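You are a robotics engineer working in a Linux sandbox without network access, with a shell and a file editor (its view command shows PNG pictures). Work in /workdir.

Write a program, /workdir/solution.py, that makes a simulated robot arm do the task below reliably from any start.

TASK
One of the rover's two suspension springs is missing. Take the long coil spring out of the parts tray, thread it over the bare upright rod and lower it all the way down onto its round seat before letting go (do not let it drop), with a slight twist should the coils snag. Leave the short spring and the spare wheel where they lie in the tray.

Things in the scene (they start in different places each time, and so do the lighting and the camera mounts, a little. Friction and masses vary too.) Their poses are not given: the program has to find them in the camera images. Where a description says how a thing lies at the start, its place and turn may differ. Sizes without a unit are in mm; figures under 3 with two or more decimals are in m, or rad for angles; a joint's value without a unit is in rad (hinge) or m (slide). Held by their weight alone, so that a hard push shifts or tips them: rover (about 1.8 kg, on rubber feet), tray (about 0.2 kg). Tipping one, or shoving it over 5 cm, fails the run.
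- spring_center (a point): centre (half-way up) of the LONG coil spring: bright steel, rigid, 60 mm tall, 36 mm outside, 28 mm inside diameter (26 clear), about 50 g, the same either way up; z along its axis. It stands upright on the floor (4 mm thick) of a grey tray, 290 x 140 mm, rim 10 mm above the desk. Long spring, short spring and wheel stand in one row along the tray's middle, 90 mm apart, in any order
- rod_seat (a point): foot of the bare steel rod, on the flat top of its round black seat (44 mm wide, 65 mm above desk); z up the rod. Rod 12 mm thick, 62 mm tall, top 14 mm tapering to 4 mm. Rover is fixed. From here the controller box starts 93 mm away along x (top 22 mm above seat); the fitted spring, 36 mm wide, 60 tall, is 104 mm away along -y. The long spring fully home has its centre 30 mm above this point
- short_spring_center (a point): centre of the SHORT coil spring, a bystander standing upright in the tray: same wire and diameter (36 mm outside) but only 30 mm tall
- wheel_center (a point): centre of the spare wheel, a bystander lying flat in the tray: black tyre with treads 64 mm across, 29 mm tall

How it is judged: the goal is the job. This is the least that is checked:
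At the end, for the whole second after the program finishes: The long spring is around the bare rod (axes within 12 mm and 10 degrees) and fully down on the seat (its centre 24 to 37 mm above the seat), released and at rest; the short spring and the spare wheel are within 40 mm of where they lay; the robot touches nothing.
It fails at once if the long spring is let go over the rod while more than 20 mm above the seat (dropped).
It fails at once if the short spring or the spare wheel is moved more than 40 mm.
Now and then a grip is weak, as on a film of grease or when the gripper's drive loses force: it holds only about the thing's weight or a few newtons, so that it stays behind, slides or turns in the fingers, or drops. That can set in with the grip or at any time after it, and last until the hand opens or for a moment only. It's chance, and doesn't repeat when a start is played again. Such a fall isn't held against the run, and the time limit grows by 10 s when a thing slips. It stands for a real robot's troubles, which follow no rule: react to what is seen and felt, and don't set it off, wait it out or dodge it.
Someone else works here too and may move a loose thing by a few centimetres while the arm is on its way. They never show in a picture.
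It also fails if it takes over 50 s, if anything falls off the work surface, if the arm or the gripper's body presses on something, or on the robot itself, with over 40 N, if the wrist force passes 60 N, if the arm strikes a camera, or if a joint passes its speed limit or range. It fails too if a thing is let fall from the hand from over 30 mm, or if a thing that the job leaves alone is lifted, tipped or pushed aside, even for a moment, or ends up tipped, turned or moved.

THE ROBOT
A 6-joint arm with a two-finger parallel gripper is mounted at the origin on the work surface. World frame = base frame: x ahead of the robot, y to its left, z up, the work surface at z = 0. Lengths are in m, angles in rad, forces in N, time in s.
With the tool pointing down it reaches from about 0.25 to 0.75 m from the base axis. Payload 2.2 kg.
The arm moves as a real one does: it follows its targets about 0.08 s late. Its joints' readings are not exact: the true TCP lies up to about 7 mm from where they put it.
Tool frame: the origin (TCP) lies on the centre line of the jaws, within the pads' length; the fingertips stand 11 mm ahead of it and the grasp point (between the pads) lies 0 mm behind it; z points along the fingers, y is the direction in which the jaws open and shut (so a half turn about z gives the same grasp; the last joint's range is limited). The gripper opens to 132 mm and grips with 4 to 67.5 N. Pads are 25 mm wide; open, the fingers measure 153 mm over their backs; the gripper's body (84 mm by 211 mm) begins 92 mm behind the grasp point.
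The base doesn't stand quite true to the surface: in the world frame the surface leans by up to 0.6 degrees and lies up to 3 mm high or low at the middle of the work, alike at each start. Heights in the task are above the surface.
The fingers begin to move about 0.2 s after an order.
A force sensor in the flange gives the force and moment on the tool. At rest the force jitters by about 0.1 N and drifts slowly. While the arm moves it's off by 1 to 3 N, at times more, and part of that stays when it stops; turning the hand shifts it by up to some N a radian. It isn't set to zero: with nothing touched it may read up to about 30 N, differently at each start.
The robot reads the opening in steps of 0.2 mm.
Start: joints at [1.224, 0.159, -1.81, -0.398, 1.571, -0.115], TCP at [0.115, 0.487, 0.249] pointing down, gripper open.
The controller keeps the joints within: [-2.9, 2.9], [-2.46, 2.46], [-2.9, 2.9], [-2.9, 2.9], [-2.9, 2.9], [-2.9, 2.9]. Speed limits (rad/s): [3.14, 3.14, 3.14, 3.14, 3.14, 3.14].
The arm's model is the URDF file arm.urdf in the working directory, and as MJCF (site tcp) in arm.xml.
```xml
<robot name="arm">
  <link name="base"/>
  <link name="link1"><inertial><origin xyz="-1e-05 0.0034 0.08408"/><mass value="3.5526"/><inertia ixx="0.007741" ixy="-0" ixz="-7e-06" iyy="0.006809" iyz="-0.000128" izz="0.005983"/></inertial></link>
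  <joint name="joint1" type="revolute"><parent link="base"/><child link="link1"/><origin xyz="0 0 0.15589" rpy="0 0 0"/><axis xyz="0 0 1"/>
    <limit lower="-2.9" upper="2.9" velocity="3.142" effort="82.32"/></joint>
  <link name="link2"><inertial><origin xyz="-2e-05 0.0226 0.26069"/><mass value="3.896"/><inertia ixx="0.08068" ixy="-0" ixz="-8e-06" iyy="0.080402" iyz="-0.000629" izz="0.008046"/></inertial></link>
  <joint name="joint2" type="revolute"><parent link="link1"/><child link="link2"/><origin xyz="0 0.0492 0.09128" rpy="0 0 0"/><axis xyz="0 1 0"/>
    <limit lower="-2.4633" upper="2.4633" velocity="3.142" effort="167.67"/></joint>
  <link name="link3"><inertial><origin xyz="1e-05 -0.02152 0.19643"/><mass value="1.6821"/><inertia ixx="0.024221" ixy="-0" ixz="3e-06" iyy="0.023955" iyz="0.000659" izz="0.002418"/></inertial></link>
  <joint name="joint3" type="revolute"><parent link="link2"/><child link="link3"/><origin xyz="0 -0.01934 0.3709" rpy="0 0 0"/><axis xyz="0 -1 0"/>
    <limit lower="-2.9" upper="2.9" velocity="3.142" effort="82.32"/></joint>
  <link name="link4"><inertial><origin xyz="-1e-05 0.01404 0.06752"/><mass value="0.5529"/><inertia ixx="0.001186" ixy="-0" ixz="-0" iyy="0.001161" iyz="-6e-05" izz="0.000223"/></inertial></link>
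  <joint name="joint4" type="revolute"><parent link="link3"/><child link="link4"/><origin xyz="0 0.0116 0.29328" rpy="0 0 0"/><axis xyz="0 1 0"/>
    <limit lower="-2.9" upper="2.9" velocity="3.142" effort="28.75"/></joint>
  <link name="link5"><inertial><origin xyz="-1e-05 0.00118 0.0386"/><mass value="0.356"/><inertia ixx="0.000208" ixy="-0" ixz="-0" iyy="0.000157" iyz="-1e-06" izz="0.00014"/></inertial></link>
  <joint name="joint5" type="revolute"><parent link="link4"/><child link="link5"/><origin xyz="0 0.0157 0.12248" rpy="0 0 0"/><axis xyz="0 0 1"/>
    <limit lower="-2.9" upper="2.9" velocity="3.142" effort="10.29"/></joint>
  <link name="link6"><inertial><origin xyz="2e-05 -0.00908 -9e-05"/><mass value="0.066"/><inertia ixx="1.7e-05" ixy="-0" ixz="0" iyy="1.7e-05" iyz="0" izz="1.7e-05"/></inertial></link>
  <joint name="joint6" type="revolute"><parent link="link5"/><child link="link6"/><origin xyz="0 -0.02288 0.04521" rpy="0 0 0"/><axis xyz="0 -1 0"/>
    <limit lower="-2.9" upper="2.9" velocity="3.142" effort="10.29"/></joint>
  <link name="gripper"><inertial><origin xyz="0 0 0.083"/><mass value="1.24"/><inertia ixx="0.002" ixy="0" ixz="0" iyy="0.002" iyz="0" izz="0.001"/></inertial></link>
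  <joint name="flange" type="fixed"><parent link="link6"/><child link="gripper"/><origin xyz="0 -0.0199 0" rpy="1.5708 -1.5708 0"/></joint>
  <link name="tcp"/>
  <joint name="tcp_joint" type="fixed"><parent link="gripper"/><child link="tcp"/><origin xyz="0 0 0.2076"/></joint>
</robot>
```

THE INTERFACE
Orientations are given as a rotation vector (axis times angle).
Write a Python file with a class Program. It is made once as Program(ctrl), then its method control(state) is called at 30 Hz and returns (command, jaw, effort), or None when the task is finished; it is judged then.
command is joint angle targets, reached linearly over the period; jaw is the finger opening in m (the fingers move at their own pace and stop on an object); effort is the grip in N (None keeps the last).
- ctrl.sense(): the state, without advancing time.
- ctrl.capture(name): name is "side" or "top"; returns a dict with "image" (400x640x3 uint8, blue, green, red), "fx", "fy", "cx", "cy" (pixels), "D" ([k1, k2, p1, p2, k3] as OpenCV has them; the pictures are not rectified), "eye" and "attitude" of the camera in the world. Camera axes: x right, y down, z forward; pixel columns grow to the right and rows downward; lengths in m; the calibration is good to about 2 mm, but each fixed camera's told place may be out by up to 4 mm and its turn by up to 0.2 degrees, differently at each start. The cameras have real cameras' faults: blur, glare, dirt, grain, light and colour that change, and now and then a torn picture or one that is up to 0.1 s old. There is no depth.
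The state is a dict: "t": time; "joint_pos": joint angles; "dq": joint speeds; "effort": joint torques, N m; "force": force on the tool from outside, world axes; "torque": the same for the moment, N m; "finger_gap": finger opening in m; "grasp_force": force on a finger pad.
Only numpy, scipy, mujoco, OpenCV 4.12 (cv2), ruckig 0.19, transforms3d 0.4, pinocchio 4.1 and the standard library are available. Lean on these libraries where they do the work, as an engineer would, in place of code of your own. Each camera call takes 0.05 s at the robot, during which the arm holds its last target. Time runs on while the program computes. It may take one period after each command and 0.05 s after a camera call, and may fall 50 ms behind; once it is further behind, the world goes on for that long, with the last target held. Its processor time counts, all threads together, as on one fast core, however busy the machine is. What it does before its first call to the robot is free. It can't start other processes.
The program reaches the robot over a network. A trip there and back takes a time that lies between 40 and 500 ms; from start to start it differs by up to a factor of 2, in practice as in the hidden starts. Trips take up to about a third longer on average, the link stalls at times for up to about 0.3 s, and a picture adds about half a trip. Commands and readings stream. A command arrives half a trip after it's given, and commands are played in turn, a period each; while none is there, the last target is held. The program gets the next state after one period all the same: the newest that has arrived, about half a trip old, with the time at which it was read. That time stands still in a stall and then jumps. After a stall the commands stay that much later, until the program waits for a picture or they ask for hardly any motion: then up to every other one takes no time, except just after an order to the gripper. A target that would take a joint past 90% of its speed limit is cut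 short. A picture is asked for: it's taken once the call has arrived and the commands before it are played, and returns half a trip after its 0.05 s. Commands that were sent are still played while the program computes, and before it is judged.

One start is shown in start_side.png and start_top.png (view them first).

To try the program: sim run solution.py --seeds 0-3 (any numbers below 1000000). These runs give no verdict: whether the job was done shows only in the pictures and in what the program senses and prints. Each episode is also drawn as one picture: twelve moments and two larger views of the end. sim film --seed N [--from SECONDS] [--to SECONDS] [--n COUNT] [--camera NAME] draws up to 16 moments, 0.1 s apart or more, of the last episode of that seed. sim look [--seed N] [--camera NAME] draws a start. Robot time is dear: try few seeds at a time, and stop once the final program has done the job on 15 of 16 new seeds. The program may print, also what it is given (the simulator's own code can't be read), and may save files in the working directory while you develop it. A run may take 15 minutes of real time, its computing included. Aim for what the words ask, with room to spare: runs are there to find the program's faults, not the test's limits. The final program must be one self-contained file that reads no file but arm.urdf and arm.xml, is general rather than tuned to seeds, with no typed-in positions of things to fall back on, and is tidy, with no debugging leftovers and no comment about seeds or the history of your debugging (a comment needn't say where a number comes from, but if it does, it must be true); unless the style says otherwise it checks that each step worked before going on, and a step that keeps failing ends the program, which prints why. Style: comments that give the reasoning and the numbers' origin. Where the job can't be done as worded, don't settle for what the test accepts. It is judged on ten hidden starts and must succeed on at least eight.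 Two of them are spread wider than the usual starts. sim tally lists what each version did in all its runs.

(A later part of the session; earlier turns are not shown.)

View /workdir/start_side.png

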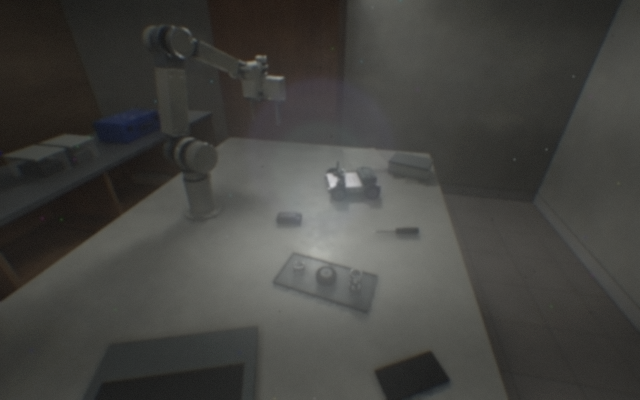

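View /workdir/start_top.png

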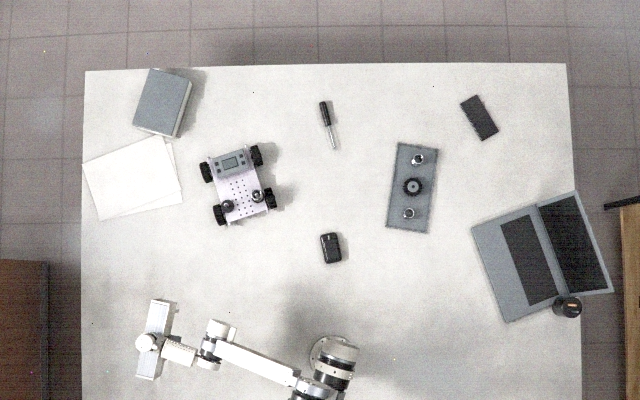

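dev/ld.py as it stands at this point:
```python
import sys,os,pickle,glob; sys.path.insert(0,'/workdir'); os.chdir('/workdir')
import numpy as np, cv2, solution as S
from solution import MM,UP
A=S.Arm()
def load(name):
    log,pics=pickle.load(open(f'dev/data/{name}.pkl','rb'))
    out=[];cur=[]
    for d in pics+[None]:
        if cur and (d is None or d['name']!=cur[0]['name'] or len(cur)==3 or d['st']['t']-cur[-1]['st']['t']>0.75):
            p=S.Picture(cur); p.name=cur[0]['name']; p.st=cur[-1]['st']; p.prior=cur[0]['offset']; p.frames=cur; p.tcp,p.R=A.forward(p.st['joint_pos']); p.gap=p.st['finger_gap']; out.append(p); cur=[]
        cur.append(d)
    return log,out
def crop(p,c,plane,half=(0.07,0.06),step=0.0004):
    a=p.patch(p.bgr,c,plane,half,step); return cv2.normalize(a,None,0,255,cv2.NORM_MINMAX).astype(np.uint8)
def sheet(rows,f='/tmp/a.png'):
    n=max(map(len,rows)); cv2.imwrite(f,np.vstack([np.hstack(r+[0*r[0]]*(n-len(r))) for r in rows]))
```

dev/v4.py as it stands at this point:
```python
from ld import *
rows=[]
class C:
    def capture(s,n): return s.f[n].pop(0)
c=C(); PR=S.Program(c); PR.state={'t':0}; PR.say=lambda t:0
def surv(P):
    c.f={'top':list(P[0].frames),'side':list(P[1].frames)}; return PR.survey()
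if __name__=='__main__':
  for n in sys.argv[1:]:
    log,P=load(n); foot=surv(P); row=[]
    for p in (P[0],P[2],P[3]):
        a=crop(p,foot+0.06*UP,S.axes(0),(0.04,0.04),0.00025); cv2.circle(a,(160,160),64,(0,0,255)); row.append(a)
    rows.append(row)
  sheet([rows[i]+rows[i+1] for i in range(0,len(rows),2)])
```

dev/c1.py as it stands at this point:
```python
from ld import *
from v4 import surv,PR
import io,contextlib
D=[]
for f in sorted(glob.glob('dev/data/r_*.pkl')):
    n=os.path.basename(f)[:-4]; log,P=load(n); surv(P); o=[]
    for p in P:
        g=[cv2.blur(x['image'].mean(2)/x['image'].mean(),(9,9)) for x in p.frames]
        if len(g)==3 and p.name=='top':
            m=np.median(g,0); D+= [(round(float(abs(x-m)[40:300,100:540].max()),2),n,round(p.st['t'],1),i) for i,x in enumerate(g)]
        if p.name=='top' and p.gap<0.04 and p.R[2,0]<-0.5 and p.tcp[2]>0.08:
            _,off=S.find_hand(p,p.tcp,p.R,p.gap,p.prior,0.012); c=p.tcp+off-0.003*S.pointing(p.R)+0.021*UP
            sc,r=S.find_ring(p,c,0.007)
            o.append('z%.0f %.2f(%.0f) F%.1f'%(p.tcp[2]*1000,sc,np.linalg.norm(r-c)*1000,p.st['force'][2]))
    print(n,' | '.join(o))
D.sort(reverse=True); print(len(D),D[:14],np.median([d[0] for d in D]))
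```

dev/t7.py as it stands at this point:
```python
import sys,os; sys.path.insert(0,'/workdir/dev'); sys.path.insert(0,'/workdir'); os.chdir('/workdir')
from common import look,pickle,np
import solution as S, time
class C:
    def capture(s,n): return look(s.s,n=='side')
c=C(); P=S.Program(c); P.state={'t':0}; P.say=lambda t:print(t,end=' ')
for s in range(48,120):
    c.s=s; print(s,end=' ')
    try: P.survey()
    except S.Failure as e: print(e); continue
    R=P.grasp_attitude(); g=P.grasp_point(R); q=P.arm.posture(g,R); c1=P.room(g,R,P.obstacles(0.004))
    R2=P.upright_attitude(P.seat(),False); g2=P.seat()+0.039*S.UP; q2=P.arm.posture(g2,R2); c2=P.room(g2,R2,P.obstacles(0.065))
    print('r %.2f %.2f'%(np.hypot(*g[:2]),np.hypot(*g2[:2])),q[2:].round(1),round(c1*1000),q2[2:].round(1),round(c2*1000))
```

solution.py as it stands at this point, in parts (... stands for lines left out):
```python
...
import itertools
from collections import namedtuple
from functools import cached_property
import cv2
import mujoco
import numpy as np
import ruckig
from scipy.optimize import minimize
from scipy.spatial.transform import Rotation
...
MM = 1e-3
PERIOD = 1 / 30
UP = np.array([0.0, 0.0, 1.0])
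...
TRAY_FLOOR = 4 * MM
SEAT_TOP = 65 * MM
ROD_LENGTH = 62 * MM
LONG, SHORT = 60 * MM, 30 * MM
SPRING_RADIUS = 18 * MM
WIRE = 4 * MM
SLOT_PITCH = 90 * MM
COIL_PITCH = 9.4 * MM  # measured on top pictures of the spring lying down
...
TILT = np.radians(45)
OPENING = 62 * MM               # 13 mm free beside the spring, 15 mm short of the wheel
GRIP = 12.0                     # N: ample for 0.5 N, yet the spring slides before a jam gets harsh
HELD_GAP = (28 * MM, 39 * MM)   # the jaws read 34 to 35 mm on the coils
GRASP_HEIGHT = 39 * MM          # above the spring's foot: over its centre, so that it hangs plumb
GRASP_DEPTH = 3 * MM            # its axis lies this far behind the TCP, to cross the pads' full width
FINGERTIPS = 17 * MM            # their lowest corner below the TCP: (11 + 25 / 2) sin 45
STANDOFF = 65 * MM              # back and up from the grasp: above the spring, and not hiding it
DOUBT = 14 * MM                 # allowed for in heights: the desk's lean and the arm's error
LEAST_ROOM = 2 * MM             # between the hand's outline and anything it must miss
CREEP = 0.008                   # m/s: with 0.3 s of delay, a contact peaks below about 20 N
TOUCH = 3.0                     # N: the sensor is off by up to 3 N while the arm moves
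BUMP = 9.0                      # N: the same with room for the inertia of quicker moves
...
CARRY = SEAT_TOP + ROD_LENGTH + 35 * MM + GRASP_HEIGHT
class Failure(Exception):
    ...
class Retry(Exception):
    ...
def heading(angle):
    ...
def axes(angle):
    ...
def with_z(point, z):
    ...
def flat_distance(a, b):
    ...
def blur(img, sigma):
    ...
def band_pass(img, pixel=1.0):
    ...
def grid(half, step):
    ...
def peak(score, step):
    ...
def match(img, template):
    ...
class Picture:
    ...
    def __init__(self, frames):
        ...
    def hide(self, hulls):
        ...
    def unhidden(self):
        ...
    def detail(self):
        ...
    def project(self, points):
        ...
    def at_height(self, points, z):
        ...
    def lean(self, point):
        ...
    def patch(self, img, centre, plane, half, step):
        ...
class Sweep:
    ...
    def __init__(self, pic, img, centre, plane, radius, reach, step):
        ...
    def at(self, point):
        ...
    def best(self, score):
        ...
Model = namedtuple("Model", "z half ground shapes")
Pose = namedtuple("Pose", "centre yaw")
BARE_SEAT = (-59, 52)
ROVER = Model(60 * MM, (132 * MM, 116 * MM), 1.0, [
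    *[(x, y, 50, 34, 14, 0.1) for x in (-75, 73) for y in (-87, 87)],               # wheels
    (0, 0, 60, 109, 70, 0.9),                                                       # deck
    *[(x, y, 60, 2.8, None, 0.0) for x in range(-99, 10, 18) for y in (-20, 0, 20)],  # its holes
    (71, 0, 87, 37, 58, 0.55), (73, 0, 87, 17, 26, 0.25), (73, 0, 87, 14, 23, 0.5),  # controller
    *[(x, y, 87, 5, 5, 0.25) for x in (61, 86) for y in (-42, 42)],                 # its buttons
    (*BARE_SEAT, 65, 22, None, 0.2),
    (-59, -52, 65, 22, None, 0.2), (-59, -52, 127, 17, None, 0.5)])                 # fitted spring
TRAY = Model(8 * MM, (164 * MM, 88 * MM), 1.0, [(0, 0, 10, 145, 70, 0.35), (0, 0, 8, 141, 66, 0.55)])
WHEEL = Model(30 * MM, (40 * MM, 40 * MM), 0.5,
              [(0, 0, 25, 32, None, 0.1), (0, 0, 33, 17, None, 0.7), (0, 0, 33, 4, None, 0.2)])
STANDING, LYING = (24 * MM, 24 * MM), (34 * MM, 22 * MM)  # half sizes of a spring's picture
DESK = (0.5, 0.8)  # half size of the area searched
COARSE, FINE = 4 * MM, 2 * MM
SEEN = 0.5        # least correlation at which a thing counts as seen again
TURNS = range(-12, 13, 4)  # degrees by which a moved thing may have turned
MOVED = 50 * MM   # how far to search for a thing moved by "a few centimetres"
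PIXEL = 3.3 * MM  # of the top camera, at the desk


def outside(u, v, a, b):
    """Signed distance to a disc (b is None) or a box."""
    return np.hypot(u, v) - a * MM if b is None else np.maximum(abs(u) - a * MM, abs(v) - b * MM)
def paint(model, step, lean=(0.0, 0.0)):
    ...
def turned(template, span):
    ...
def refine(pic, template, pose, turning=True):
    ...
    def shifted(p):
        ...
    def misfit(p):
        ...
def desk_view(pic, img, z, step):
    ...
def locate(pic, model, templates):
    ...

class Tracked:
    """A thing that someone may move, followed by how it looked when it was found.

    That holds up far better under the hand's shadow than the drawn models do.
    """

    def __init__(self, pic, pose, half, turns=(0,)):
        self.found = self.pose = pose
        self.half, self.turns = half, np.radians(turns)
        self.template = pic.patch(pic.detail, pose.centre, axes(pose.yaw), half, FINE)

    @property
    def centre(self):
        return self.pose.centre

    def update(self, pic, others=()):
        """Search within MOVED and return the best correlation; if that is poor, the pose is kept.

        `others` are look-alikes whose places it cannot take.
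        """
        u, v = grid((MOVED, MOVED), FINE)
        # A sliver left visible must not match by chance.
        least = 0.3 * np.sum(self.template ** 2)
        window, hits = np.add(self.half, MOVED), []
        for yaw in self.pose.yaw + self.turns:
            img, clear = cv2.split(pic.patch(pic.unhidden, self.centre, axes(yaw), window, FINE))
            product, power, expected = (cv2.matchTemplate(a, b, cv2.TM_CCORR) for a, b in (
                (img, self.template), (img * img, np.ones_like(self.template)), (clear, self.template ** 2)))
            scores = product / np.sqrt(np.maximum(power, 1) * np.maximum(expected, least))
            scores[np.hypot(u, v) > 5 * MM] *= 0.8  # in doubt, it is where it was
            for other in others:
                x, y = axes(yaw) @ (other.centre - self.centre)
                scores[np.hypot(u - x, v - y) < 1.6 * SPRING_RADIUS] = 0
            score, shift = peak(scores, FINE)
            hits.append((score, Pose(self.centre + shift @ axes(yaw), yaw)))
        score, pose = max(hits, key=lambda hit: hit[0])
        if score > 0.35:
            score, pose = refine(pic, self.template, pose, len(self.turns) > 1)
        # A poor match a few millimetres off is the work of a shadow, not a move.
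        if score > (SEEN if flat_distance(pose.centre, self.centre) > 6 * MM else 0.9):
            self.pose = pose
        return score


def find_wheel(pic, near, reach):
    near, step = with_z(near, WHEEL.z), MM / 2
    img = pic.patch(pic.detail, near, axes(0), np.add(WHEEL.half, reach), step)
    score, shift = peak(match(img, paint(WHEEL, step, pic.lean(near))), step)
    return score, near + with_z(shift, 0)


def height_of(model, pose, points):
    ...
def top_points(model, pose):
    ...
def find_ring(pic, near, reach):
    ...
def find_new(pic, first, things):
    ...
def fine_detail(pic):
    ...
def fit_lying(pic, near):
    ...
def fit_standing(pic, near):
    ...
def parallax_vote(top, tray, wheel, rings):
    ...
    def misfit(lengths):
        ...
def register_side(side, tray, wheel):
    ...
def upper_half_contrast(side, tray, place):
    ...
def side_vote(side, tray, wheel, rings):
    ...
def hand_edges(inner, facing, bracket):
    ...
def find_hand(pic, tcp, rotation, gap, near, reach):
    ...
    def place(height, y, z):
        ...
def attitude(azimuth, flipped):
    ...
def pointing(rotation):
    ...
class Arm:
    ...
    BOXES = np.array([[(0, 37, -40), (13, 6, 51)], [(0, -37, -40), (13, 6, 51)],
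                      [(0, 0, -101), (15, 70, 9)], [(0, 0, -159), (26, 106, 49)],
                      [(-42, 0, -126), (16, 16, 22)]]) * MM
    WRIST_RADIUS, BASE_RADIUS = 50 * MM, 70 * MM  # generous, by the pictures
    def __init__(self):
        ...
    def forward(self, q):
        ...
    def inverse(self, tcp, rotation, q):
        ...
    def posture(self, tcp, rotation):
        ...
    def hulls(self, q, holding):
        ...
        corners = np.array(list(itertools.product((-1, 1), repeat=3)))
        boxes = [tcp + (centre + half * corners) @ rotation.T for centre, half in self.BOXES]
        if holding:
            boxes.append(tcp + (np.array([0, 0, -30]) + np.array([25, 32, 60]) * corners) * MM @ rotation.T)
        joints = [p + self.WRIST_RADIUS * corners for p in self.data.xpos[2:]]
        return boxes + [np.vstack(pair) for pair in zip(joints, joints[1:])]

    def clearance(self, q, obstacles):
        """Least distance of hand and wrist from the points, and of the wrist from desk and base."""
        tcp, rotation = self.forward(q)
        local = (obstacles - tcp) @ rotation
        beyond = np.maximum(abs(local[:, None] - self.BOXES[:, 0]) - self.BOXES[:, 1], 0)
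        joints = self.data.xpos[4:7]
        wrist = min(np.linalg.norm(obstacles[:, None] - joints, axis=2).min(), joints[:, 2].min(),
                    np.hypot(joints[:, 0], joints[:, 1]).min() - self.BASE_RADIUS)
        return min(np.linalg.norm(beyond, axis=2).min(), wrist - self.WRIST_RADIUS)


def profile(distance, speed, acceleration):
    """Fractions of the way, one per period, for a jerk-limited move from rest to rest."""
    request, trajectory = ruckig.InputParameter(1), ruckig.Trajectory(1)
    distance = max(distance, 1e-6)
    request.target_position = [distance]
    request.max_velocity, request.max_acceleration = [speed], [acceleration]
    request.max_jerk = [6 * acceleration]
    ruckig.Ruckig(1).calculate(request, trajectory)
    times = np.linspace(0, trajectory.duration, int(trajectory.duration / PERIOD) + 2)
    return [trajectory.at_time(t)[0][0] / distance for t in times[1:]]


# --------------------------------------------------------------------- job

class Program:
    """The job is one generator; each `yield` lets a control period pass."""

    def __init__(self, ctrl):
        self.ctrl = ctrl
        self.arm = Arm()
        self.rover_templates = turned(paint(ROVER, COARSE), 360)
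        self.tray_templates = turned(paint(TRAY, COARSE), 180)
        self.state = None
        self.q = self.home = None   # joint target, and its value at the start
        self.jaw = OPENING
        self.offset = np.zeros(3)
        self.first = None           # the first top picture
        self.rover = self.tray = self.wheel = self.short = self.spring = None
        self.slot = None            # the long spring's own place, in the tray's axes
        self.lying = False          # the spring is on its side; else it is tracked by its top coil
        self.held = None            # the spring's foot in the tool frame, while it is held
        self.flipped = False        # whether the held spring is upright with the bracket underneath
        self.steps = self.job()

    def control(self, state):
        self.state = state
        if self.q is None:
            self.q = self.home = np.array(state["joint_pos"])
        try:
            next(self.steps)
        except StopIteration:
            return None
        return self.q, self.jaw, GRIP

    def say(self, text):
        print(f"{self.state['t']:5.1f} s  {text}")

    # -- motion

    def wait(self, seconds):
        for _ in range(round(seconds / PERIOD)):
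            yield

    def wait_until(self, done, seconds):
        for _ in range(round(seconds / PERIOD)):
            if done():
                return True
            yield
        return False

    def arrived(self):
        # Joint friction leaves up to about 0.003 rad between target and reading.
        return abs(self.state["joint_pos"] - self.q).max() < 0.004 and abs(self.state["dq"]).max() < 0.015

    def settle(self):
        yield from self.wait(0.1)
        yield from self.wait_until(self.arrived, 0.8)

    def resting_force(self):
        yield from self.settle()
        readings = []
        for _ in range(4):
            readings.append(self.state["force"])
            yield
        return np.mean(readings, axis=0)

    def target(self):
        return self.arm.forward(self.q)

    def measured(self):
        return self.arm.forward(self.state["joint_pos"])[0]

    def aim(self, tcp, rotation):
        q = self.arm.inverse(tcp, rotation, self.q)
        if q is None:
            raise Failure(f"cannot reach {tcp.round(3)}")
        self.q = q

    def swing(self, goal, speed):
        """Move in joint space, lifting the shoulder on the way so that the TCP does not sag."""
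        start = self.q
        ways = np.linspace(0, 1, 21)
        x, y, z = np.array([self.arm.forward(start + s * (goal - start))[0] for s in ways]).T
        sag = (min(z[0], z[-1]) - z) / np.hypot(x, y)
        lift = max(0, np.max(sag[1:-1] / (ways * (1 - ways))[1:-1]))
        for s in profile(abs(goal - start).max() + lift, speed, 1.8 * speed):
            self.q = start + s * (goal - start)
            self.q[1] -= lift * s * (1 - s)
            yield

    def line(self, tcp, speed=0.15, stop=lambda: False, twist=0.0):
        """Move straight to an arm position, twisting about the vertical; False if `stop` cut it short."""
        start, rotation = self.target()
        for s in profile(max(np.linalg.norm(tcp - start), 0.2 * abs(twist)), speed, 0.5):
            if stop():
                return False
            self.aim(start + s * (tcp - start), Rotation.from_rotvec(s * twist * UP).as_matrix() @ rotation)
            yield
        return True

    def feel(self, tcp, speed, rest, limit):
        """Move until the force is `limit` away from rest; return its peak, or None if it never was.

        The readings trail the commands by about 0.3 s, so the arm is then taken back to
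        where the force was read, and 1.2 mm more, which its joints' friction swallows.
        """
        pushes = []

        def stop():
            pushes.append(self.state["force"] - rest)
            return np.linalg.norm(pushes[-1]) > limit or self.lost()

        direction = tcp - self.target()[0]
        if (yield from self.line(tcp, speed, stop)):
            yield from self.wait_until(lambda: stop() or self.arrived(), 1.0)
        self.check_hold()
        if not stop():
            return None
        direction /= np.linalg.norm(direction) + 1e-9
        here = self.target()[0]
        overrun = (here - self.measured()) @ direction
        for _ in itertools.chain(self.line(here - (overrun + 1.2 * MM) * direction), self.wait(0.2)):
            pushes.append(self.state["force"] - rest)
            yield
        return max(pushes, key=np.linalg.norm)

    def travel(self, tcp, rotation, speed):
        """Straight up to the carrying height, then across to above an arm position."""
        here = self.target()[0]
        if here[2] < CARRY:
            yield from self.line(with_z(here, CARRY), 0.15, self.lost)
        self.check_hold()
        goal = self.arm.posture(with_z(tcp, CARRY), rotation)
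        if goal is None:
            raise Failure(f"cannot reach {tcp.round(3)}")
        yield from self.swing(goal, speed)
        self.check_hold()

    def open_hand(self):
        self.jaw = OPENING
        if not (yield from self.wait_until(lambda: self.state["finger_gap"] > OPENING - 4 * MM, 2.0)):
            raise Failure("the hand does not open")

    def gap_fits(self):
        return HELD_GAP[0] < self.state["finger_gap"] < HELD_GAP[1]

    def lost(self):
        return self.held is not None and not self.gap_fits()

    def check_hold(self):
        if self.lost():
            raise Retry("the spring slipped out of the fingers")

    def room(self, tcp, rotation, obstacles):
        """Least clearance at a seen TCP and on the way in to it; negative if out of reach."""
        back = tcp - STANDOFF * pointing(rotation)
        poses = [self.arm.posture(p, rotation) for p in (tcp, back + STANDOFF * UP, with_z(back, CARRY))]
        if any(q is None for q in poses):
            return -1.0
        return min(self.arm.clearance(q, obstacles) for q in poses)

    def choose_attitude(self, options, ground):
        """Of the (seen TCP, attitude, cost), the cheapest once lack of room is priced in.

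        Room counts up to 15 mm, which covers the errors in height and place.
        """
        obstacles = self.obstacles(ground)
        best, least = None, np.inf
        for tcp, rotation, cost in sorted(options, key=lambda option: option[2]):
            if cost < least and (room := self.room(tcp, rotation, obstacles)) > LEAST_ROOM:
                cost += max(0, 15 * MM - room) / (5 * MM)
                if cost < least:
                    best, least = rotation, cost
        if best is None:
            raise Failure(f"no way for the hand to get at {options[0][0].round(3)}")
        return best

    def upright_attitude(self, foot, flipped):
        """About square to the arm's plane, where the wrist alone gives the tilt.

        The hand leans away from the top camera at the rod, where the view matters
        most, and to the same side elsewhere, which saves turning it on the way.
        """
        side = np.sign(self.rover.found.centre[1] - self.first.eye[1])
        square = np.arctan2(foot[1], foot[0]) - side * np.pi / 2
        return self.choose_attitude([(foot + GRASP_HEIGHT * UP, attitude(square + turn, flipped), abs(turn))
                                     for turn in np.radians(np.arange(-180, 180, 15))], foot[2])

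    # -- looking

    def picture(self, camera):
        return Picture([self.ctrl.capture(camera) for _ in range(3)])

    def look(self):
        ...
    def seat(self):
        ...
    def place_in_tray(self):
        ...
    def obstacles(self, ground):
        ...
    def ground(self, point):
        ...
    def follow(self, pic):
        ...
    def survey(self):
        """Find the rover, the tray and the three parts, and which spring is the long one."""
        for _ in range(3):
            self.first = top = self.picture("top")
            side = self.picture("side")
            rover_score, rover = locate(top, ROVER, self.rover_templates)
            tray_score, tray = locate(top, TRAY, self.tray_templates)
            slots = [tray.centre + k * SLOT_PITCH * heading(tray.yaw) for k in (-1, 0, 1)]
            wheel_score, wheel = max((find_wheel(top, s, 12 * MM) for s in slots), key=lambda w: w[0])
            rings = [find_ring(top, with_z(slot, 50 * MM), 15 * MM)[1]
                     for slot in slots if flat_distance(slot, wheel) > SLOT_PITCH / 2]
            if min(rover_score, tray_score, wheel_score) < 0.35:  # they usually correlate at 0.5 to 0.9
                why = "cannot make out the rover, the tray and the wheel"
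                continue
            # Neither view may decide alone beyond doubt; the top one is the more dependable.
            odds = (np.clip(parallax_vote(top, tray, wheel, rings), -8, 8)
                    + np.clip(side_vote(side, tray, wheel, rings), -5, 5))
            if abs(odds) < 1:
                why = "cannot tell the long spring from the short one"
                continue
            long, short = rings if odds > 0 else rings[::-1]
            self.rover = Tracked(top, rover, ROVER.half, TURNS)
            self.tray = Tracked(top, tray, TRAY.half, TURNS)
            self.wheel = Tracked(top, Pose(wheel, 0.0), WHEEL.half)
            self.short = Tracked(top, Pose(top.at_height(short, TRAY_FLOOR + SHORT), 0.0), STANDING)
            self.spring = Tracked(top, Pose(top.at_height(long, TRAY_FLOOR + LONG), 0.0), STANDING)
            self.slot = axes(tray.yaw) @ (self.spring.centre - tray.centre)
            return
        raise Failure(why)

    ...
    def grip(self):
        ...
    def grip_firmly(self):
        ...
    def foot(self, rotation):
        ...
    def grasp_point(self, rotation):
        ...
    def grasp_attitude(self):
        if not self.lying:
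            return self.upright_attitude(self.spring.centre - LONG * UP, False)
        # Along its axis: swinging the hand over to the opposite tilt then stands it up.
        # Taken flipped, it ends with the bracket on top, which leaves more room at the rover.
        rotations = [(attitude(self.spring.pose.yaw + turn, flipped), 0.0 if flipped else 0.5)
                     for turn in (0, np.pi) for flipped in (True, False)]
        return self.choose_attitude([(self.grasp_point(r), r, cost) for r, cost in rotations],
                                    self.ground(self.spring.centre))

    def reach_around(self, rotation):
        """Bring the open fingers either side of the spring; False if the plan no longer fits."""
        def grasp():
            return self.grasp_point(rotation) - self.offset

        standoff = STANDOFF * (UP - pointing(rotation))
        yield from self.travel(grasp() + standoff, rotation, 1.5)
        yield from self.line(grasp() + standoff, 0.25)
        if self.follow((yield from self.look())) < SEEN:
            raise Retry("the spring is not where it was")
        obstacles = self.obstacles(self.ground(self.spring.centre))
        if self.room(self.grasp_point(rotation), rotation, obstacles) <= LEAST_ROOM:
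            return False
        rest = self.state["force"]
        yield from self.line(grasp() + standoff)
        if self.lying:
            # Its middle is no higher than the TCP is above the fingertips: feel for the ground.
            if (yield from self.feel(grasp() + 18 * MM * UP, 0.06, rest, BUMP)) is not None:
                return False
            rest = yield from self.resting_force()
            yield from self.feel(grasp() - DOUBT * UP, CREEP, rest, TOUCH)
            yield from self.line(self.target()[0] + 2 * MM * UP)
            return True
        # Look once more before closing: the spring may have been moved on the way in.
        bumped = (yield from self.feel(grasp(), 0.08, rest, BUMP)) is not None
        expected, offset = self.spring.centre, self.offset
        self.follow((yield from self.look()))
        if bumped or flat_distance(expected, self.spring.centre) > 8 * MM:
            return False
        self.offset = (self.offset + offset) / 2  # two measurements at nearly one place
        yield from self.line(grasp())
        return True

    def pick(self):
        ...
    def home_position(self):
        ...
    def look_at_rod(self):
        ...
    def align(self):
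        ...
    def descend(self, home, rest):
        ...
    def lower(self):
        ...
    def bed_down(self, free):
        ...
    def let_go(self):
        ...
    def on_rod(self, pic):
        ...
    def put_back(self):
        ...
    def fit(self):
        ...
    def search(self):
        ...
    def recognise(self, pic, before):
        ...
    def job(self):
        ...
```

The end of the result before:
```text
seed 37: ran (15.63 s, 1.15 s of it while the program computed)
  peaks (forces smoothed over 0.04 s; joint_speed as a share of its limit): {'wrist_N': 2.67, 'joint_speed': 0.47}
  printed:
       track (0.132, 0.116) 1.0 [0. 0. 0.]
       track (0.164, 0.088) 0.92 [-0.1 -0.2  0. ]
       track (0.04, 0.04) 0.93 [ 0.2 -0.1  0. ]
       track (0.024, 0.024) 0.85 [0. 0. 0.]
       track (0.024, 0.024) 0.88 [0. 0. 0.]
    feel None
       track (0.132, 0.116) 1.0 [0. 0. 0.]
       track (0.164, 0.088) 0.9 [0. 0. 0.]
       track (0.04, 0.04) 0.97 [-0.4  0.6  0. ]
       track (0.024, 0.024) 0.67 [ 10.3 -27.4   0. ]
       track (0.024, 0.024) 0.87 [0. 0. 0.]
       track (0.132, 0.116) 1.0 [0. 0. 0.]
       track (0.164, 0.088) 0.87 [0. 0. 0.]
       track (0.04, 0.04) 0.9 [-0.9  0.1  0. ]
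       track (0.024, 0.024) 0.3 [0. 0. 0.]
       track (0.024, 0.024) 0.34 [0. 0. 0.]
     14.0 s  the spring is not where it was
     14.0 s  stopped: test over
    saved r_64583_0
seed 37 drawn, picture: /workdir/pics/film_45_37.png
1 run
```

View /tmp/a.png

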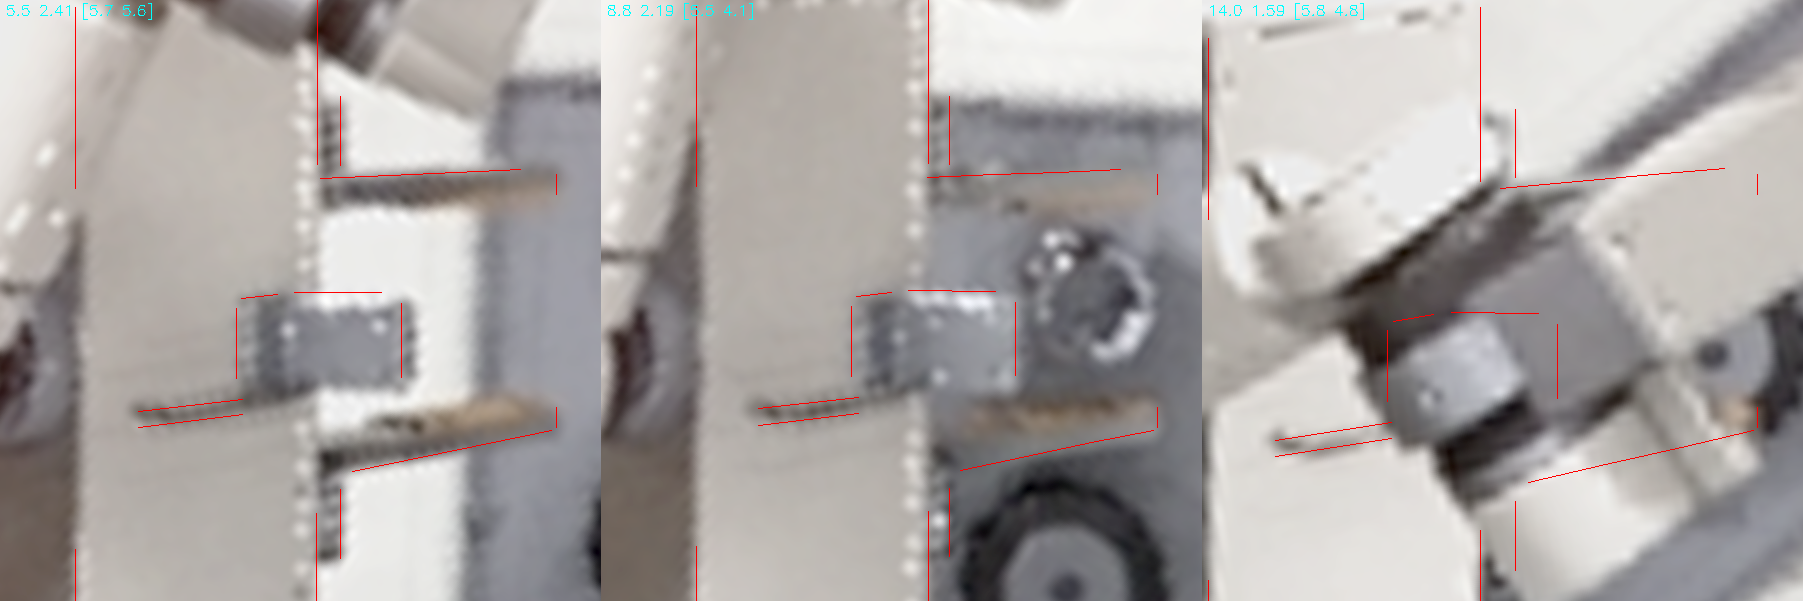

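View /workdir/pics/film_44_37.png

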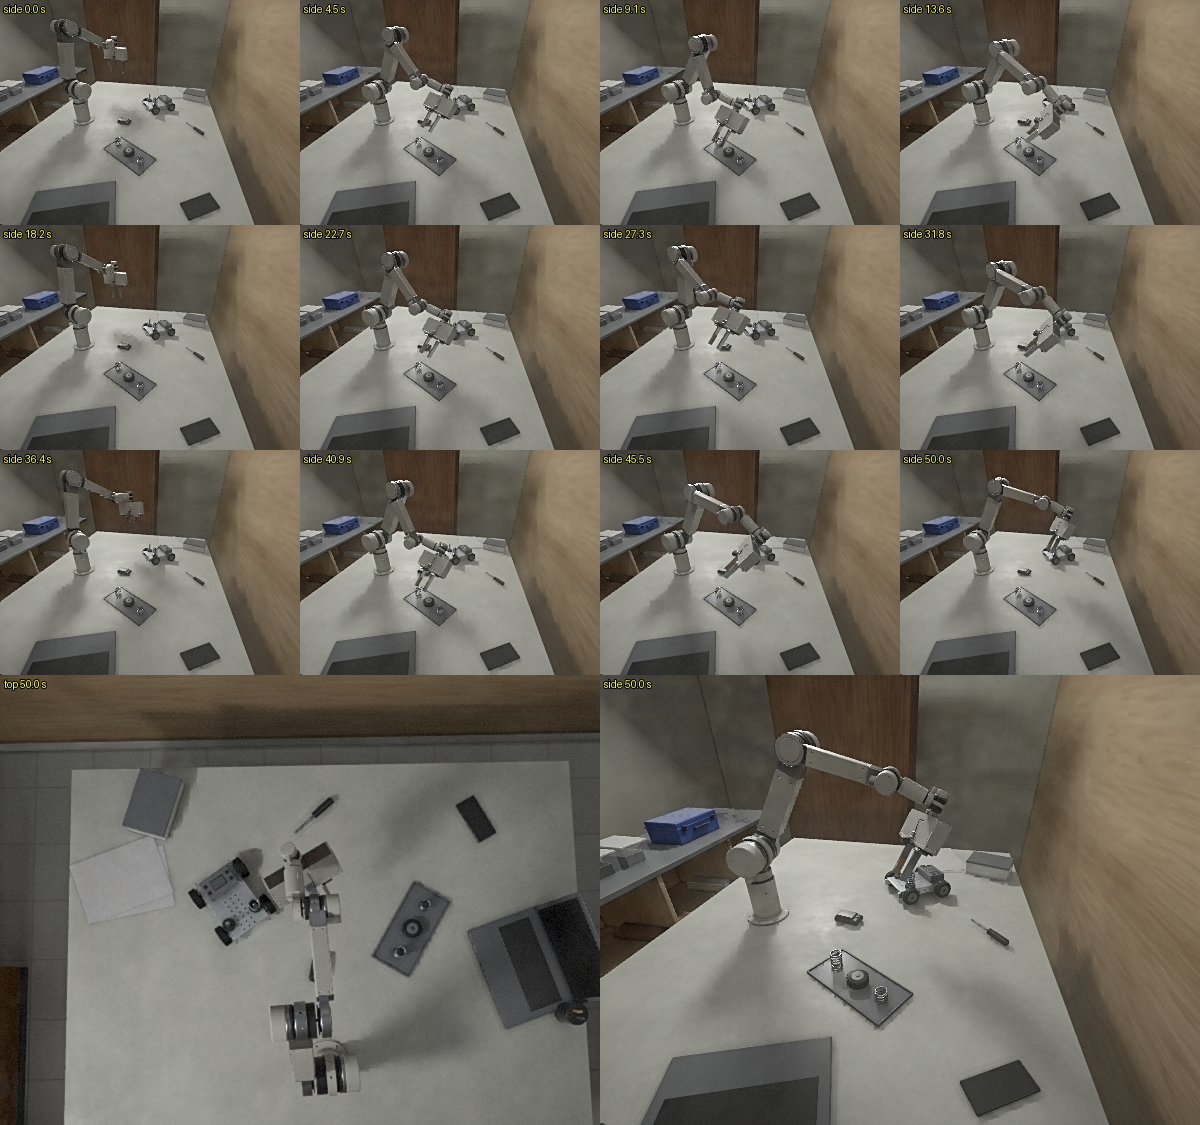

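```bash
cd /workdir; python - <<'E'
s=open('solution.py').read()
def cut(a,b,new):
    global s
    i=s.index(a); j=s.index(b,i) if b else len(s); s=s[:i]+new+s[j:]
def rep(a,b,n=1):
    global s
    assert s.count(a)==n,(s.count(a),a); s=s.replace(a,b)
cut("    def update(self, pic, others","def find_wheel",'''    def correlate(self, pic, yaw):
        """Correlation for every shift within MOVED, over the part that the arm leaves visible."""
        window = np.add(self.half, MOVED)
        img, clear = cv2.split(pic.patch(pic.unhidden, self.centre, axes(yaw), window, FINE))
        product, power, expected = (cv2.matchTemplate(a, b, cv2.TM_CCORR) for a, b in (
            (img, self.template), (img * img, np.ones_like(self.template)), (clear, self.template ** 2)))
        least = 0.3 * np.sum(self.template ** 2)  # a sliver left visible must not match by chance
        return product / np.sqrt(np.maximum(power, 1) * np.maximum(expected, least))

    def update(self, pic, others=()):
        """Follow it into a new picture; return the correlation where it is now held to be.

        `others` are look-alikes whose places it cannot take.
        """
        u, v = grid((MOVED, MOVED), FINE)
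        stayed, hits = 0.0, []
        for yaw in self.pose.yaw + self.turns:
            scores = self.correlate(pic, yaw)
            stayed = max(stayed, scores[np.hypot(u, v) < 5 * MM].max())
            for other in others:
                x, y = axes(yaw) @ (other.centre - self.centre)
                scores[np.hypot(u - x, v - y) < 1.6 * SPRING_RADIUS] = 0
            score, shift = peak(scores, FINE)
            hits.append((score, Pose(self.centre + shift @ axes(yaw), yaw)))
        _, pose = max(hits, key=lambda hit: hit[0])
        score, pose = refine(pic, self.template, pose, len(self.turns) > 1)
        # A fair match a few millimetres off is the work of a shadow, not a move.
        near = flat_distance(pose.centre, self.centre) < 6 * MM
        self.dbg = stayed, score, near
        if score > (0.9 if near else max(self.convincing, stayed + 0.15)):
            self.pose = pose
            return score
        return stayed


''')
rep('''    def __init__(self, pic, pose, half, turns=(0,)):
        self.found = self.pose = pose
        self.half, self.turns = half, np.radians(turns)
''','''    def __init__(self, pic, pose, half, large=False):
        self.found = self.pose = pose
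        self.half = half
        self.turns = np.radians(range(-12, 13, 4) if large else [0])
        # A spring-sized picture can match a mere edge fairly well; a large one cannot.
        self.convincing = 0.5 if large else 0.8
''')
rep("ROVER.half, TURNS)","ROVER.half, large=True)"); rep("TRAY.half, TURNS)","TRAY.half, large=True)")
rep("TURNS = range(-12, 13, 4)  # degrees by which a moved thing may have turned\n","")
rep('''    def clearance(self, q''','''    def hides_fingers(self, q, camera):
        """Whether arm or wrist covers the fingers, or the spot ahead of them, in this camera's view."""
        tcp, rotation = self.forward(q)
        links = np.linspace(self.data.xpos[2:5], self.data.xpos[3:6], 12).reshape(-1, 3)
        strip = tcp + np.outer(np.linspace(-40 * MM, STANDOFF, 6), pointing(rotation))
        apart = np.linalg.norm(camera.at_height(links, tcp[2])[:, None] - strip, axis=2)
        return apart.min() < self.WRIST_RADIUS + SPRING_RADIUS

    def clearance(self, q''')
rep('''    def room(self, tcp, rotation, obstacles):
        """Least clearance at a seen TCP and on the way in to it; negative if out of reach."""''','''    def room(self, tcp, rotation, obstacles, watched):
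        """Least clearance at a seen TCP and on the way in to it.

        Negative if it is out of reach, or is to be watched and the arm would hide it.
        """''')
rep('''            return -1.0
        return min(self.arm''','''            return -1.0
        if watched and any(self.arm.hides_fingers(q, self.first) for q in poses[:2]):
            return -1.0
        return min(self.arm''')
rep("def choose_attitude(self, options, ground):","def choose_attitude(self, options, ground, watched):")
rep("self.room(tcp, rotation, obstacles))","self.room(tcp, rotation, obstacles, watched))")
cut("        return self.choose_attitude([(foot + GRASP","    # -- looking",'''        options = [(foot + GRASP_HEIGHT * UP, attitude(square + turn, flipped), abs(turn))
                   for turn in np.radians(np.arange(-180, 180, 15))]
        return self.choose_attitude(options, foot[2], watched=True)

''')
rep("""                                    self.ground(self.spring.centre))

    def reach""","""                                    self.ground(self.spring.centre), watched=False)

    def reach""")
rep("""        if self.follow((yield from self.look())) < SEEN:
            raise Retry("the spring is not where it was")
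""","""        # A lying spring can dictate an attitude that hides the hand. The last offset will do
        # then: the jaws centre it sideways, and an error lengthways only changes its height.
        if not self.arm.hides_fingers(self.q, self.first) and self.follow((yield from self.look())) < SEEN:
            raise Retry("the spring is not where it was")
""")
rep("self.room(self.grasp_point(rotation), rotation, obstacles) <=","self.room(self.grasp_point(rotation), rotation, obstacles, not self.lying) <=")
open('solution.py','w').write(s)
E
cat > dev/c3.py <<'E'
from ld import *
from v4 import surv,PR
R={'standoff':[],'grasp':[],'empty':[],'rover':[]}; far=[];rfar=[]
for f in sorted(glob.glob('dev/data/r_*.pkl')):
    n=os.path.basename(f)[:-4]; log,P=load(n); surv(P)
    for i,p in enumerate(P[2:7]):
        if p.name!='top' or abs(p.R[2,0])<.3 or (i>1 and p.gap>0.04): continue
        _,off=S.find_hand(p,p.tcp,p.R,p.gap,p.prior,0.024); p.hide([h+off for h in A.hulls(p.st['joint_pos'],p.gap<0.04)])
        PR.spring.pose=PR.spring.found; PR.spring.update(p,(PR.wheel,PR.short)); st,sc,near=PR.spring.dbg
        k=['standoff','grasp'][i] if i<2 else 'empty' if p.tcp[2]>0.09 else None
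        if k: R[k].append(round(float(st),2))
        if k and not near: far.append(round(float(sc),2))
        R['rover'].append(round(float(PR.rover.update(p)),2))
for k in R: print(k,len(R[k]),sorted(R[k])[:8],sorted(R[k])[-5:])
print('false far',sorted(far)[-8:])
E
python dev/c3.py
sed -i 's/P.obstacles(0.004))/P.obstacles(0.004),True)/; s/P.obstacles(0.065))/P.obstacles(0.065),True)/; s/range(48,120)/range(120)/' dev/t7.py; python dev/t7.py | awk '{print $1,$3,$4,$5,$6,$7,$8,$9,$10,$11,$12,$13,$14,$15,$16}' | paste - - 
```

```text
standoff 34 [0.77, 0.84, 0.84, 0.84, 0.85, 0.86, 0.86, 0.87] [1.0, 1.0, 1.0, 1.0, 1.0]
grasp 34 [0.45, 0.54, 0.54, 0.68, 0.68, 0.71, 0.71, 0.71] [0.97, 0.98, 0.98, 0.98, 0.98]
empty 67 [0.0, 0.0, 0.0, 0.0, 0.0, 0.0, 0.0, 0.0] [0.31, 0.32, 0.32, 0.32, 0.43]
rover 139 [0.83, 0.83, 0.83, 0.84, 0.84, 0.86, 0.86, 0.86] [1.0, 1.0, 1.0, 1.0, 1.0]
false far [0.49, 0.5, 0.5, 0.5, 0.5, 0.5, 0.67, 0.94]
0 0.61 0.69 [-1.6 -0.5 2.3 1.1] 14 [-1.2 -0.2 2.3 1.1] 25  	1 0.55 0.49 [-1.8 -0.8 0.8 -1.3] 32 [-2. -0.8 0.8 -1.2] 25  
2 0.69 0.57 [-1.2 -0.3 2.3 1.1] 21 [-1.7 -0.4 2.3 1. ] 25 	3 0.50 0.59 [-2. -0.9 0.8 -1.3] 15 [-1.7 -0.6 0.8 -1.3] 25  
4 0.57 0.60 [-1.7 -0.5 2.3 1. ] 15 [-1.6 -0.4 2.3 1.1] 25 	5 0.71 0.62 [-1.1 -0.5 0.8 -1.3] 16 [-1.5 -0.6 0.8 -1.3] 25  
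6 0.61 0.44 [-1.6 -0.5 2.3 1.1] 15 [-2.1 -0.5 2.2 0.9] 25  	7 0.57 0.57 [-1.7 -0.8 0.8 -1.3] 16 [-1.7 -0.6 0.8 -1.3] 25  
8 0.51 0.50 [-1.9 -0.6 2.3 1. ] 19 [-1.9 -0.5 2.3 1. ] 25	9 0.71 0.52 [-1.1 -0.5 0.8 -1.3] 13 [-1.9 -0.7 0.8 -1.3] 25  
10 0.52 0.57 [-1.9 -0.6 2.3 1. ] 15 [-1.7 -0.4 2.3 1. ] 23	11 0.59 0.47 [-1.7 -0.5 2.3 1.1] 27 [-2. -0.5 2.3 0.9] 25  
12 0.44 0.67 [-2.4 -1.6 0.8 -1.6] 13 [-1.3 -0.5 0.8 -1.3] 25  	13 0.58 0.51 [-1.7 -0.8 0.8 -1.3] 27 [-2. -0.7 0.8 -1.3] 25  
14 0.59 0.62 [-1.7 -0.8 0.8 -1.3] 28 [-1.5 -0.6 0.8 -1.3] 25  	15 0.52 0.58 [-1.9 -0.6 2.3 1. ] 19 [-1.6 -0.4 2.3 1. ] 25
16 0.65 0.68 [-1.4 -0.6 0.8 -1.3] 30 [-1.2 -0.4 0.8 -1.3] 25  	17 0.53 0.50 [-1.9 -0.6 2.3 1. ] 29 [-1.9 -0.5 2.3 1. ] 25
18 0.68 0.73 [-1.3 -0.6 0.8 -1.3] 16 [-1. -0.3 0.8 -1.3] 25  	19 0.70 0.68 [-1.2 -0.5 0.8 -1.3] 25 [-1.3 -0.4 0.8 -1.3] 25  
20 0.54 0.51 [-1.9 -0.9 0.8 -1.3] 37 [-1.9 -0.7 0.8 -1.3] 25  	21 0.66 0.51 [-1.4 -0.4 2.3 1.1] 34 [-1.9 -0.4 2.3 1. ] 25 
22 0.66 0.47 [-1.4 -0.6 0.8 -1.3] 32 [-2.1 -0.8 0.8 -1.2] 25  	23 0.70 0.52 [-1.2 -0.3 2.3 1.1] 19 [-1.9 -0.4 2.3 1. ] 24 
24 0.63 0.58 [-1.5 -0.7 0.8 -1.3] 15 [-1.7 -0.6 0.8 -1.3] 25  	25 0.53 0.56 [-1.9 -0.6 2.3 1. ] 13 [-1.7 -0.4 2.3 1. ] 25
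26 0.69 0.44 [-1.2 -0.3 2.3 1.1] 16 [-2.1 -0.5 2.2 0.9] 25  	27 0.71 0.63 [-1.1 -0.5 0.8 -1.3] 26 [-1.5 -0.5 0.8 -1.3] 25  
28 0.55 0.70 [-1.8 -0.6 2.3 1. ] 15 [-1.1 -0.2 2.3 1.1] 25 	29 0.53 0.46 [-1.9 -0.6 2.3 1. ] 28 [-2. -0.5 2.2 0.9] 25 
30 0.49 0.52 [-2. -0.7 2.3 1. ] 39 [-1.9 -0.4 2.3 1. ] 23	31 0.59 0.63 [-1.7 -0.8 0.8 -1.3] 26 [-1.5 -0.5 0.8 -1.3] 25  
32 0.58 0.73 [-1.7 -0.8 0.8 -1.3] 19 [-1. -0.3 0.8 -1.3] 25  	33 0.47 0.71 [-2.1 -1. 0.8 -1.2] 20 [-1.1 -0.3 0.8 -1.3] 25  
34 0.53 0.45 [-1.9 -0.6 2.3 1. ] 14 [-2.1 -0.5 2.2 0.9] 25 	35 0.47 0.42 [-2.1 -1. 0.8 -1.2] 25 [-2.2 -0.8 0.8 -1.2] 25  
36 0.57 0.60 [-1.7 -0.6 2.3 1. ] 14 [-1.6 -0.4 2.3 1.1] 25 	37 0.44 0.52 [-2.2 -1. 0.8 -1.2] 14 [-1.9 -0.7 0.8 -1.3] 25  
38 0.45 0.60 [-2.1 -0.7 2.2 0.9] 13 [-1.6 -0.4 2.3 1.1] 24  	39 0.54 0.64 [-1.9 -0.9 0.8 -1.3] 26 [-1.4 -0.5 0.8 -1.3] 25  
40 0.67 0.57 [-1.3 -0.6 0.8 -1.3] 28 [-1.7 -0.6 0.8 -1.3] 25  	41 0.62 0.51 [-1.5 -0.5 2.3 1.1] 28 [-1.9 -0.4 2.3 1. ] 25 
42 0.49 0.45 [-2. -0.7 2.3 1. ] 31 [-2.1 -0.5 2.2 0.9] 25 	43 0.57 0.52 [-1.7 -0.6 2.3 1. ] 27 [-1.9 -0.4 2.3 1. ] 25
44 0.59 0.62 [-1.6 -0.5 2.3 1.1] 29 [-1.5 -0.3 2.3 1.1] 25  	45 0.55 0.58 [-1.8 -0.6 2.3 1. ] 15 [-1.7 -0.4 2.3 1. ] 25
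46 0.64 0.59 [-1.4 -0.4 2.3 1.1] 17 [-1.6 -0.4 2.3 1.1] 25  	47 0.61 0.63 [-1.6 -0.5 2.3 1.1] 15 [-1.4 -0.3 2.3 1.1] 23  
48 0.70 0.59 [-1.1 -0.3 2.3 1.1] 16 [-1.6 -0.4 2.3 1.1] 25  	49 0.64 0.49 [-1.5 -0.4 2.3 1.1] 15 [-1.9 -0.5 2.3 1. ] 23 
50 0.51 0.61 [-1.9 -0.6 2.3 1. ] 24 [-1.5 -0.3 2.3 1.1] 25 	51 0.60 0.66 [-1.6 -0.7 0.8 -1.3] 14 [-1.4 -0.5 0.8 -1.3] 25  
52 0.50 0.67 [-2. -0.9 0.8 -1.3] 16 [-1.3 -0.5 0.8 -1.3] 25  	53 0.65 0.58 [-1.4 -0.6 0.8 -1.3] 15 [-1.7 -0.6 0.8 -1.3] 25  
54 0.54 0.59 [-1.6 -0.4 0.9 -1. ] 15 [-1.6 -0.6 0.8 -1.3] 25 	55 0.48 0.71 [-2.1 -1. 0.8 -1.2] 16 [-1.1 -0.4 0.8 -1.3] 25  
56 0.58 0.63 [-1.7 -0.5 2.3 1.1] 16 [-1.5 -0.3 2.3 1.1] 25  	57 0.45 0.60 [-2.1 -0.7 2.2 0.9] 28 [-1.5 -0.3 2.3 1.1] 25  
58 0.58 0.65 [-1.7 -0.8 0.8 -1.3] 16 [-1.4 -0.5 0.8 -1.3] 25  	59 0.48 0.51 [-2.1 -1. 0.8 -1.2] 33 [-2. -0.7 0.8 -1.3] 25  
60 0.56 0.46 [-1.8 -0.8 0.8 -1.3] 21 [-2.1 -0.8 0.8 -1.2] 25  	61 0.42 0.45 [-2.3 -1.1 0.8 -1.2] 28 [-2.1 -0.8 0.8 -1.2] 25  
62 0.57 0.70 [-1.5 -0.4 0.9 -1. ] 18 [-1.1 -0.4 0.8 -1.3] 25 	63 0.71 0.62 [-1.1 -0.5 0.8 -1.3] 29 [-1.5 -0.6 0.8 -1.3] 25  
64 0.58 0.54 [-1.7 -0.8 0.8 -1.3] 16 [-1.8 -0.7 0.8 -1.3] 25  	65 0.61 0.66 [-1.6 -0.7 0.8 -1.3] 26 [-1.4 -0.5 0.8 -1.3] 25  
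66 0.72 0.50 [-1.1 -0.4 0.8 -1.3] 18 [-2. -0.7 0.8 -1.2] 25  	67 0.67 0.49 [-1.3 -0.6 0.8 -1.3] 16 [-2. -0.8 0.8 -1.2] 25  
68 0.69 0.45 [-1.2 -0.3 2.3 1.1] 16 [-2.1 -0.5 2.2 0.9] 25  	69 0.51 0.49 [-1.9 -0.6 2.3 1. ] 17 [-2. -0.5 2.3 1. ] 25
70 0.59 0.45 [-1.7 -0.5 2.3 1.1] 20 [-2.1 -0.5 2.2 0.9] 25  	71 0.42 0.57 [-2.2 -0.7 2.2 0.9] 29 [-1.7 -0.4 2.3 1. ] 23 
72 0.69 0.63 [-1.3 -0.5 0.8 -1.3] 30 [-1.5 -0.5 0.8 -1.3] 25  	73 0.60 0.56 [-1.6 -0.8 0.8 -1.3] 14 [-1.8 -0.7 0.8 -1.3] 25  
74 0.57 0.62 [-1.7 -0.8 0.8 -1.3] 24 [-1.5 -0.6 0.8 -1.3] 25  	75 0.69 0.52 [-1.2 -0.3 2.3 1.1] 26 [-1.8 -0.4 2.3 1. ] 25 
76 0.54 0.44 [-1.8 -0.6 2.3 1. ] 29 [-2.1 -0.5 2.2 0.9] 25 	77 0.65 0.53 [-1.4 -0.6 0.8 -1.3] 27 [-1.9 -0.7 0.8 -1.3] 25  
78 0.58 0.44 [-1.7 -0.8 0.8 -1.3] 18 [-2.2 -0.8 0.8 -1.2] 25  	79 0.56 0.57 [-1.8 -0.8 0.8 -1.3] 17 [-1.7 -0.6 0.8 -1.3] 25  
80 0.68 0.51 [-1.3 -0.6 0.8 -1.3] 33 [-2. -0.7 0.8 -1.3] 25  	81 0.59 0.60 [-1.7 -0.8 0.8 -1.3] 14 [-1.6 -0.6 0.8 -1.3] 25  
82 0.47 0.49 [-2.1 -1. 0.8 -1.2] 16 [-2. -0.8 0.8 -1.2] 25  	83 0.54 0.45 [-1.8 -0.6 2.3 1. ] 20 [-2.1 -0.5 2.2 0.9] 25 
84 0.53 0.56 [-1.8 -0.6 2.3 1. ] 15 [-1.7 -0.4 2.3 1. ] 25	85 0.42 0.60 [-2.3 -1.1 0.8 -1.2] 19 [-1.6 -0.6 0.8 -1.3] 25  
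86 0.49 0.47 [-2. -0.7 2.3 1. ] 28 [-2. -0.5 2.3 0.9] 25 	87 0.63 0.55 [-1.5 -0.7 0.8 -1.3] 16 [-1.8 -0.7 0.8 -1.3] 25  
88 0.51 0.61 [-2. -0.9 0.8 -1.3] 16 [-1.6 -0.6 0.8 -1.3] 25  	89 0.46 0.71 [-2.1 -1. 0.8 -1.2] 18 [-1.1 -0.4 0.8 -1.3] 25  
90 0.53 0.58 [-1.9 -0.6 2.3 1. ] 20 [-1.6 -0.4 2.3 1. ] 25	91 0.64 0.54 [-1.4 -0.4 2.3 1.1] 30 [-1.8 -0.4 2.3 1. ] 24 
92 0.43 0.61 [-2.2 -1. 0.8 -1.2] 19 [-1.6 -0.6 0.8 -1.3] 25  	93 0.56 0.63 [-1.8 -0.8 0.8 -1.3] 13 [-1.5 -0.5 0.8 -1.3] 25  
94 0.63 0.62 [-1.5 -0.7 0.8 -1.3] 16 [-1.5 -0.6 0.8 -1.3] 25  	95 0.64 0.65 [-1.5 -0.7 0.8 -1.3] 16 [-1.4 -0.5 0.8 -1.3] 25  
96 0.60 0.45 [-1.6 -0.5 2.3 1.1] 15 [-2.1 -0.5 2.2 0.9] 25  	97 0.61 0.62 [-1.5 -0.5 2.3 1.1] 32 [-1.5 -0.3 2.3 1.1] 25  
98 0.49 0.45 [-2.1 -1. 0.8 -1.2] 28 [-2.1 -0.8 0.8 -1.2] 25  	99 0.53 0.53 [-1.7 -0.5 0.9 -1. ] 13 [-1.9 -0.7 0.8 -1.3] 25 
100 0.70 0.58 [-1.2 -0.3 2.3 1.1] 15 [-1.6 -0.4 2.3 1. ] 25 	101 0.62 0.65 [-1.6 -0.7 0.8 -1.3] 15 [-1.4 -0.5 0.8 -1.3] 25  
102 0.51 0.59 [-1.9 -0.6 2.3 1. ] 17 [-1.6 -0.4 2.3 1.1] 25 	103 0.72 0.60 [-1.1 -0.4 0.8 -1.3] 19 [-1.6 -0.6 0.8 -1.3] 25  
104 0.71 0.71 [-1.1 -0.3 2.3 1.1] 15 [-1.1 -0.1 2.3 1.1] 23  	105 0.67 0.46 [-1.3 -0.4 2.3 1.1] 28 [-2. -0.5 2.2 0.9] 25  
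106 0.49 0.64 [-2.1 -1. 0.8 -1.2] 30 [-1.5 -0.5 0.8 -1.3] 25  	107 0.57 0.64 [-1.7 -0.6 2.3 1. ] 14 [-1.4 -0.3 2.3 1.1] 25 
108 0.52 0.61 [-1.9 -0.6 2.3 1. ] 16 [-1.5 -0.3 2.3 1.1] 25 	109 0.61 0.69 [-1.6 -0.7 0.8 -1.3] 15 [-1.2 -0.4 0.8 -1.3] 25  
110 0.67 0.59 [-1.3 -0.6 0.8 -1.3] 14 [-1.6 -0.6 0.8 -1.3] 25  	111 0.49 0.43 [-1.8 -0.3 2.2 0.7] 18 [-2.1 -0.5 2.2 0.9] 25  
112 0.57 0.47 [-1.7 -0.6 2.3 1. ] 18 [-2. -0.5 2.2 0.9] 25 	113 0.51 0.51 [-1.9 -0.6 2.3 1. ] 27 [-1.9 -0.4 2.3 1. ] 23
114 0.64 0.48 [-1.5 -0.7 0.8 -1.3] 16 [-2. -0.8 0.8 -1.2] 25  	115 0.55 0.47 [-1.8 -0.8 0.8 -1.3] 14 [-2.1 -0.8 0.8 -1.2] 25  
116 0.64 0.58 [-1.4 -0.4 2.3 1.1] 15 [-1.6 -0.4 2.3 1. ] 25 	117 0.46 0.67 [-2.1 -0.7 2.3 0.9] 15 [-1.3 -0.2 2.3 1.1] 25  
118 0.71 0.58 [-1.1 -0.5 0.8 -1.3] 26 [-1.7 -0.6 0.8 -1.3] 25  	119 0.50 0.71 [-2. -0.6 2.3 1. ] 28 [-1. -0.1 2.3 1.1] 24
```

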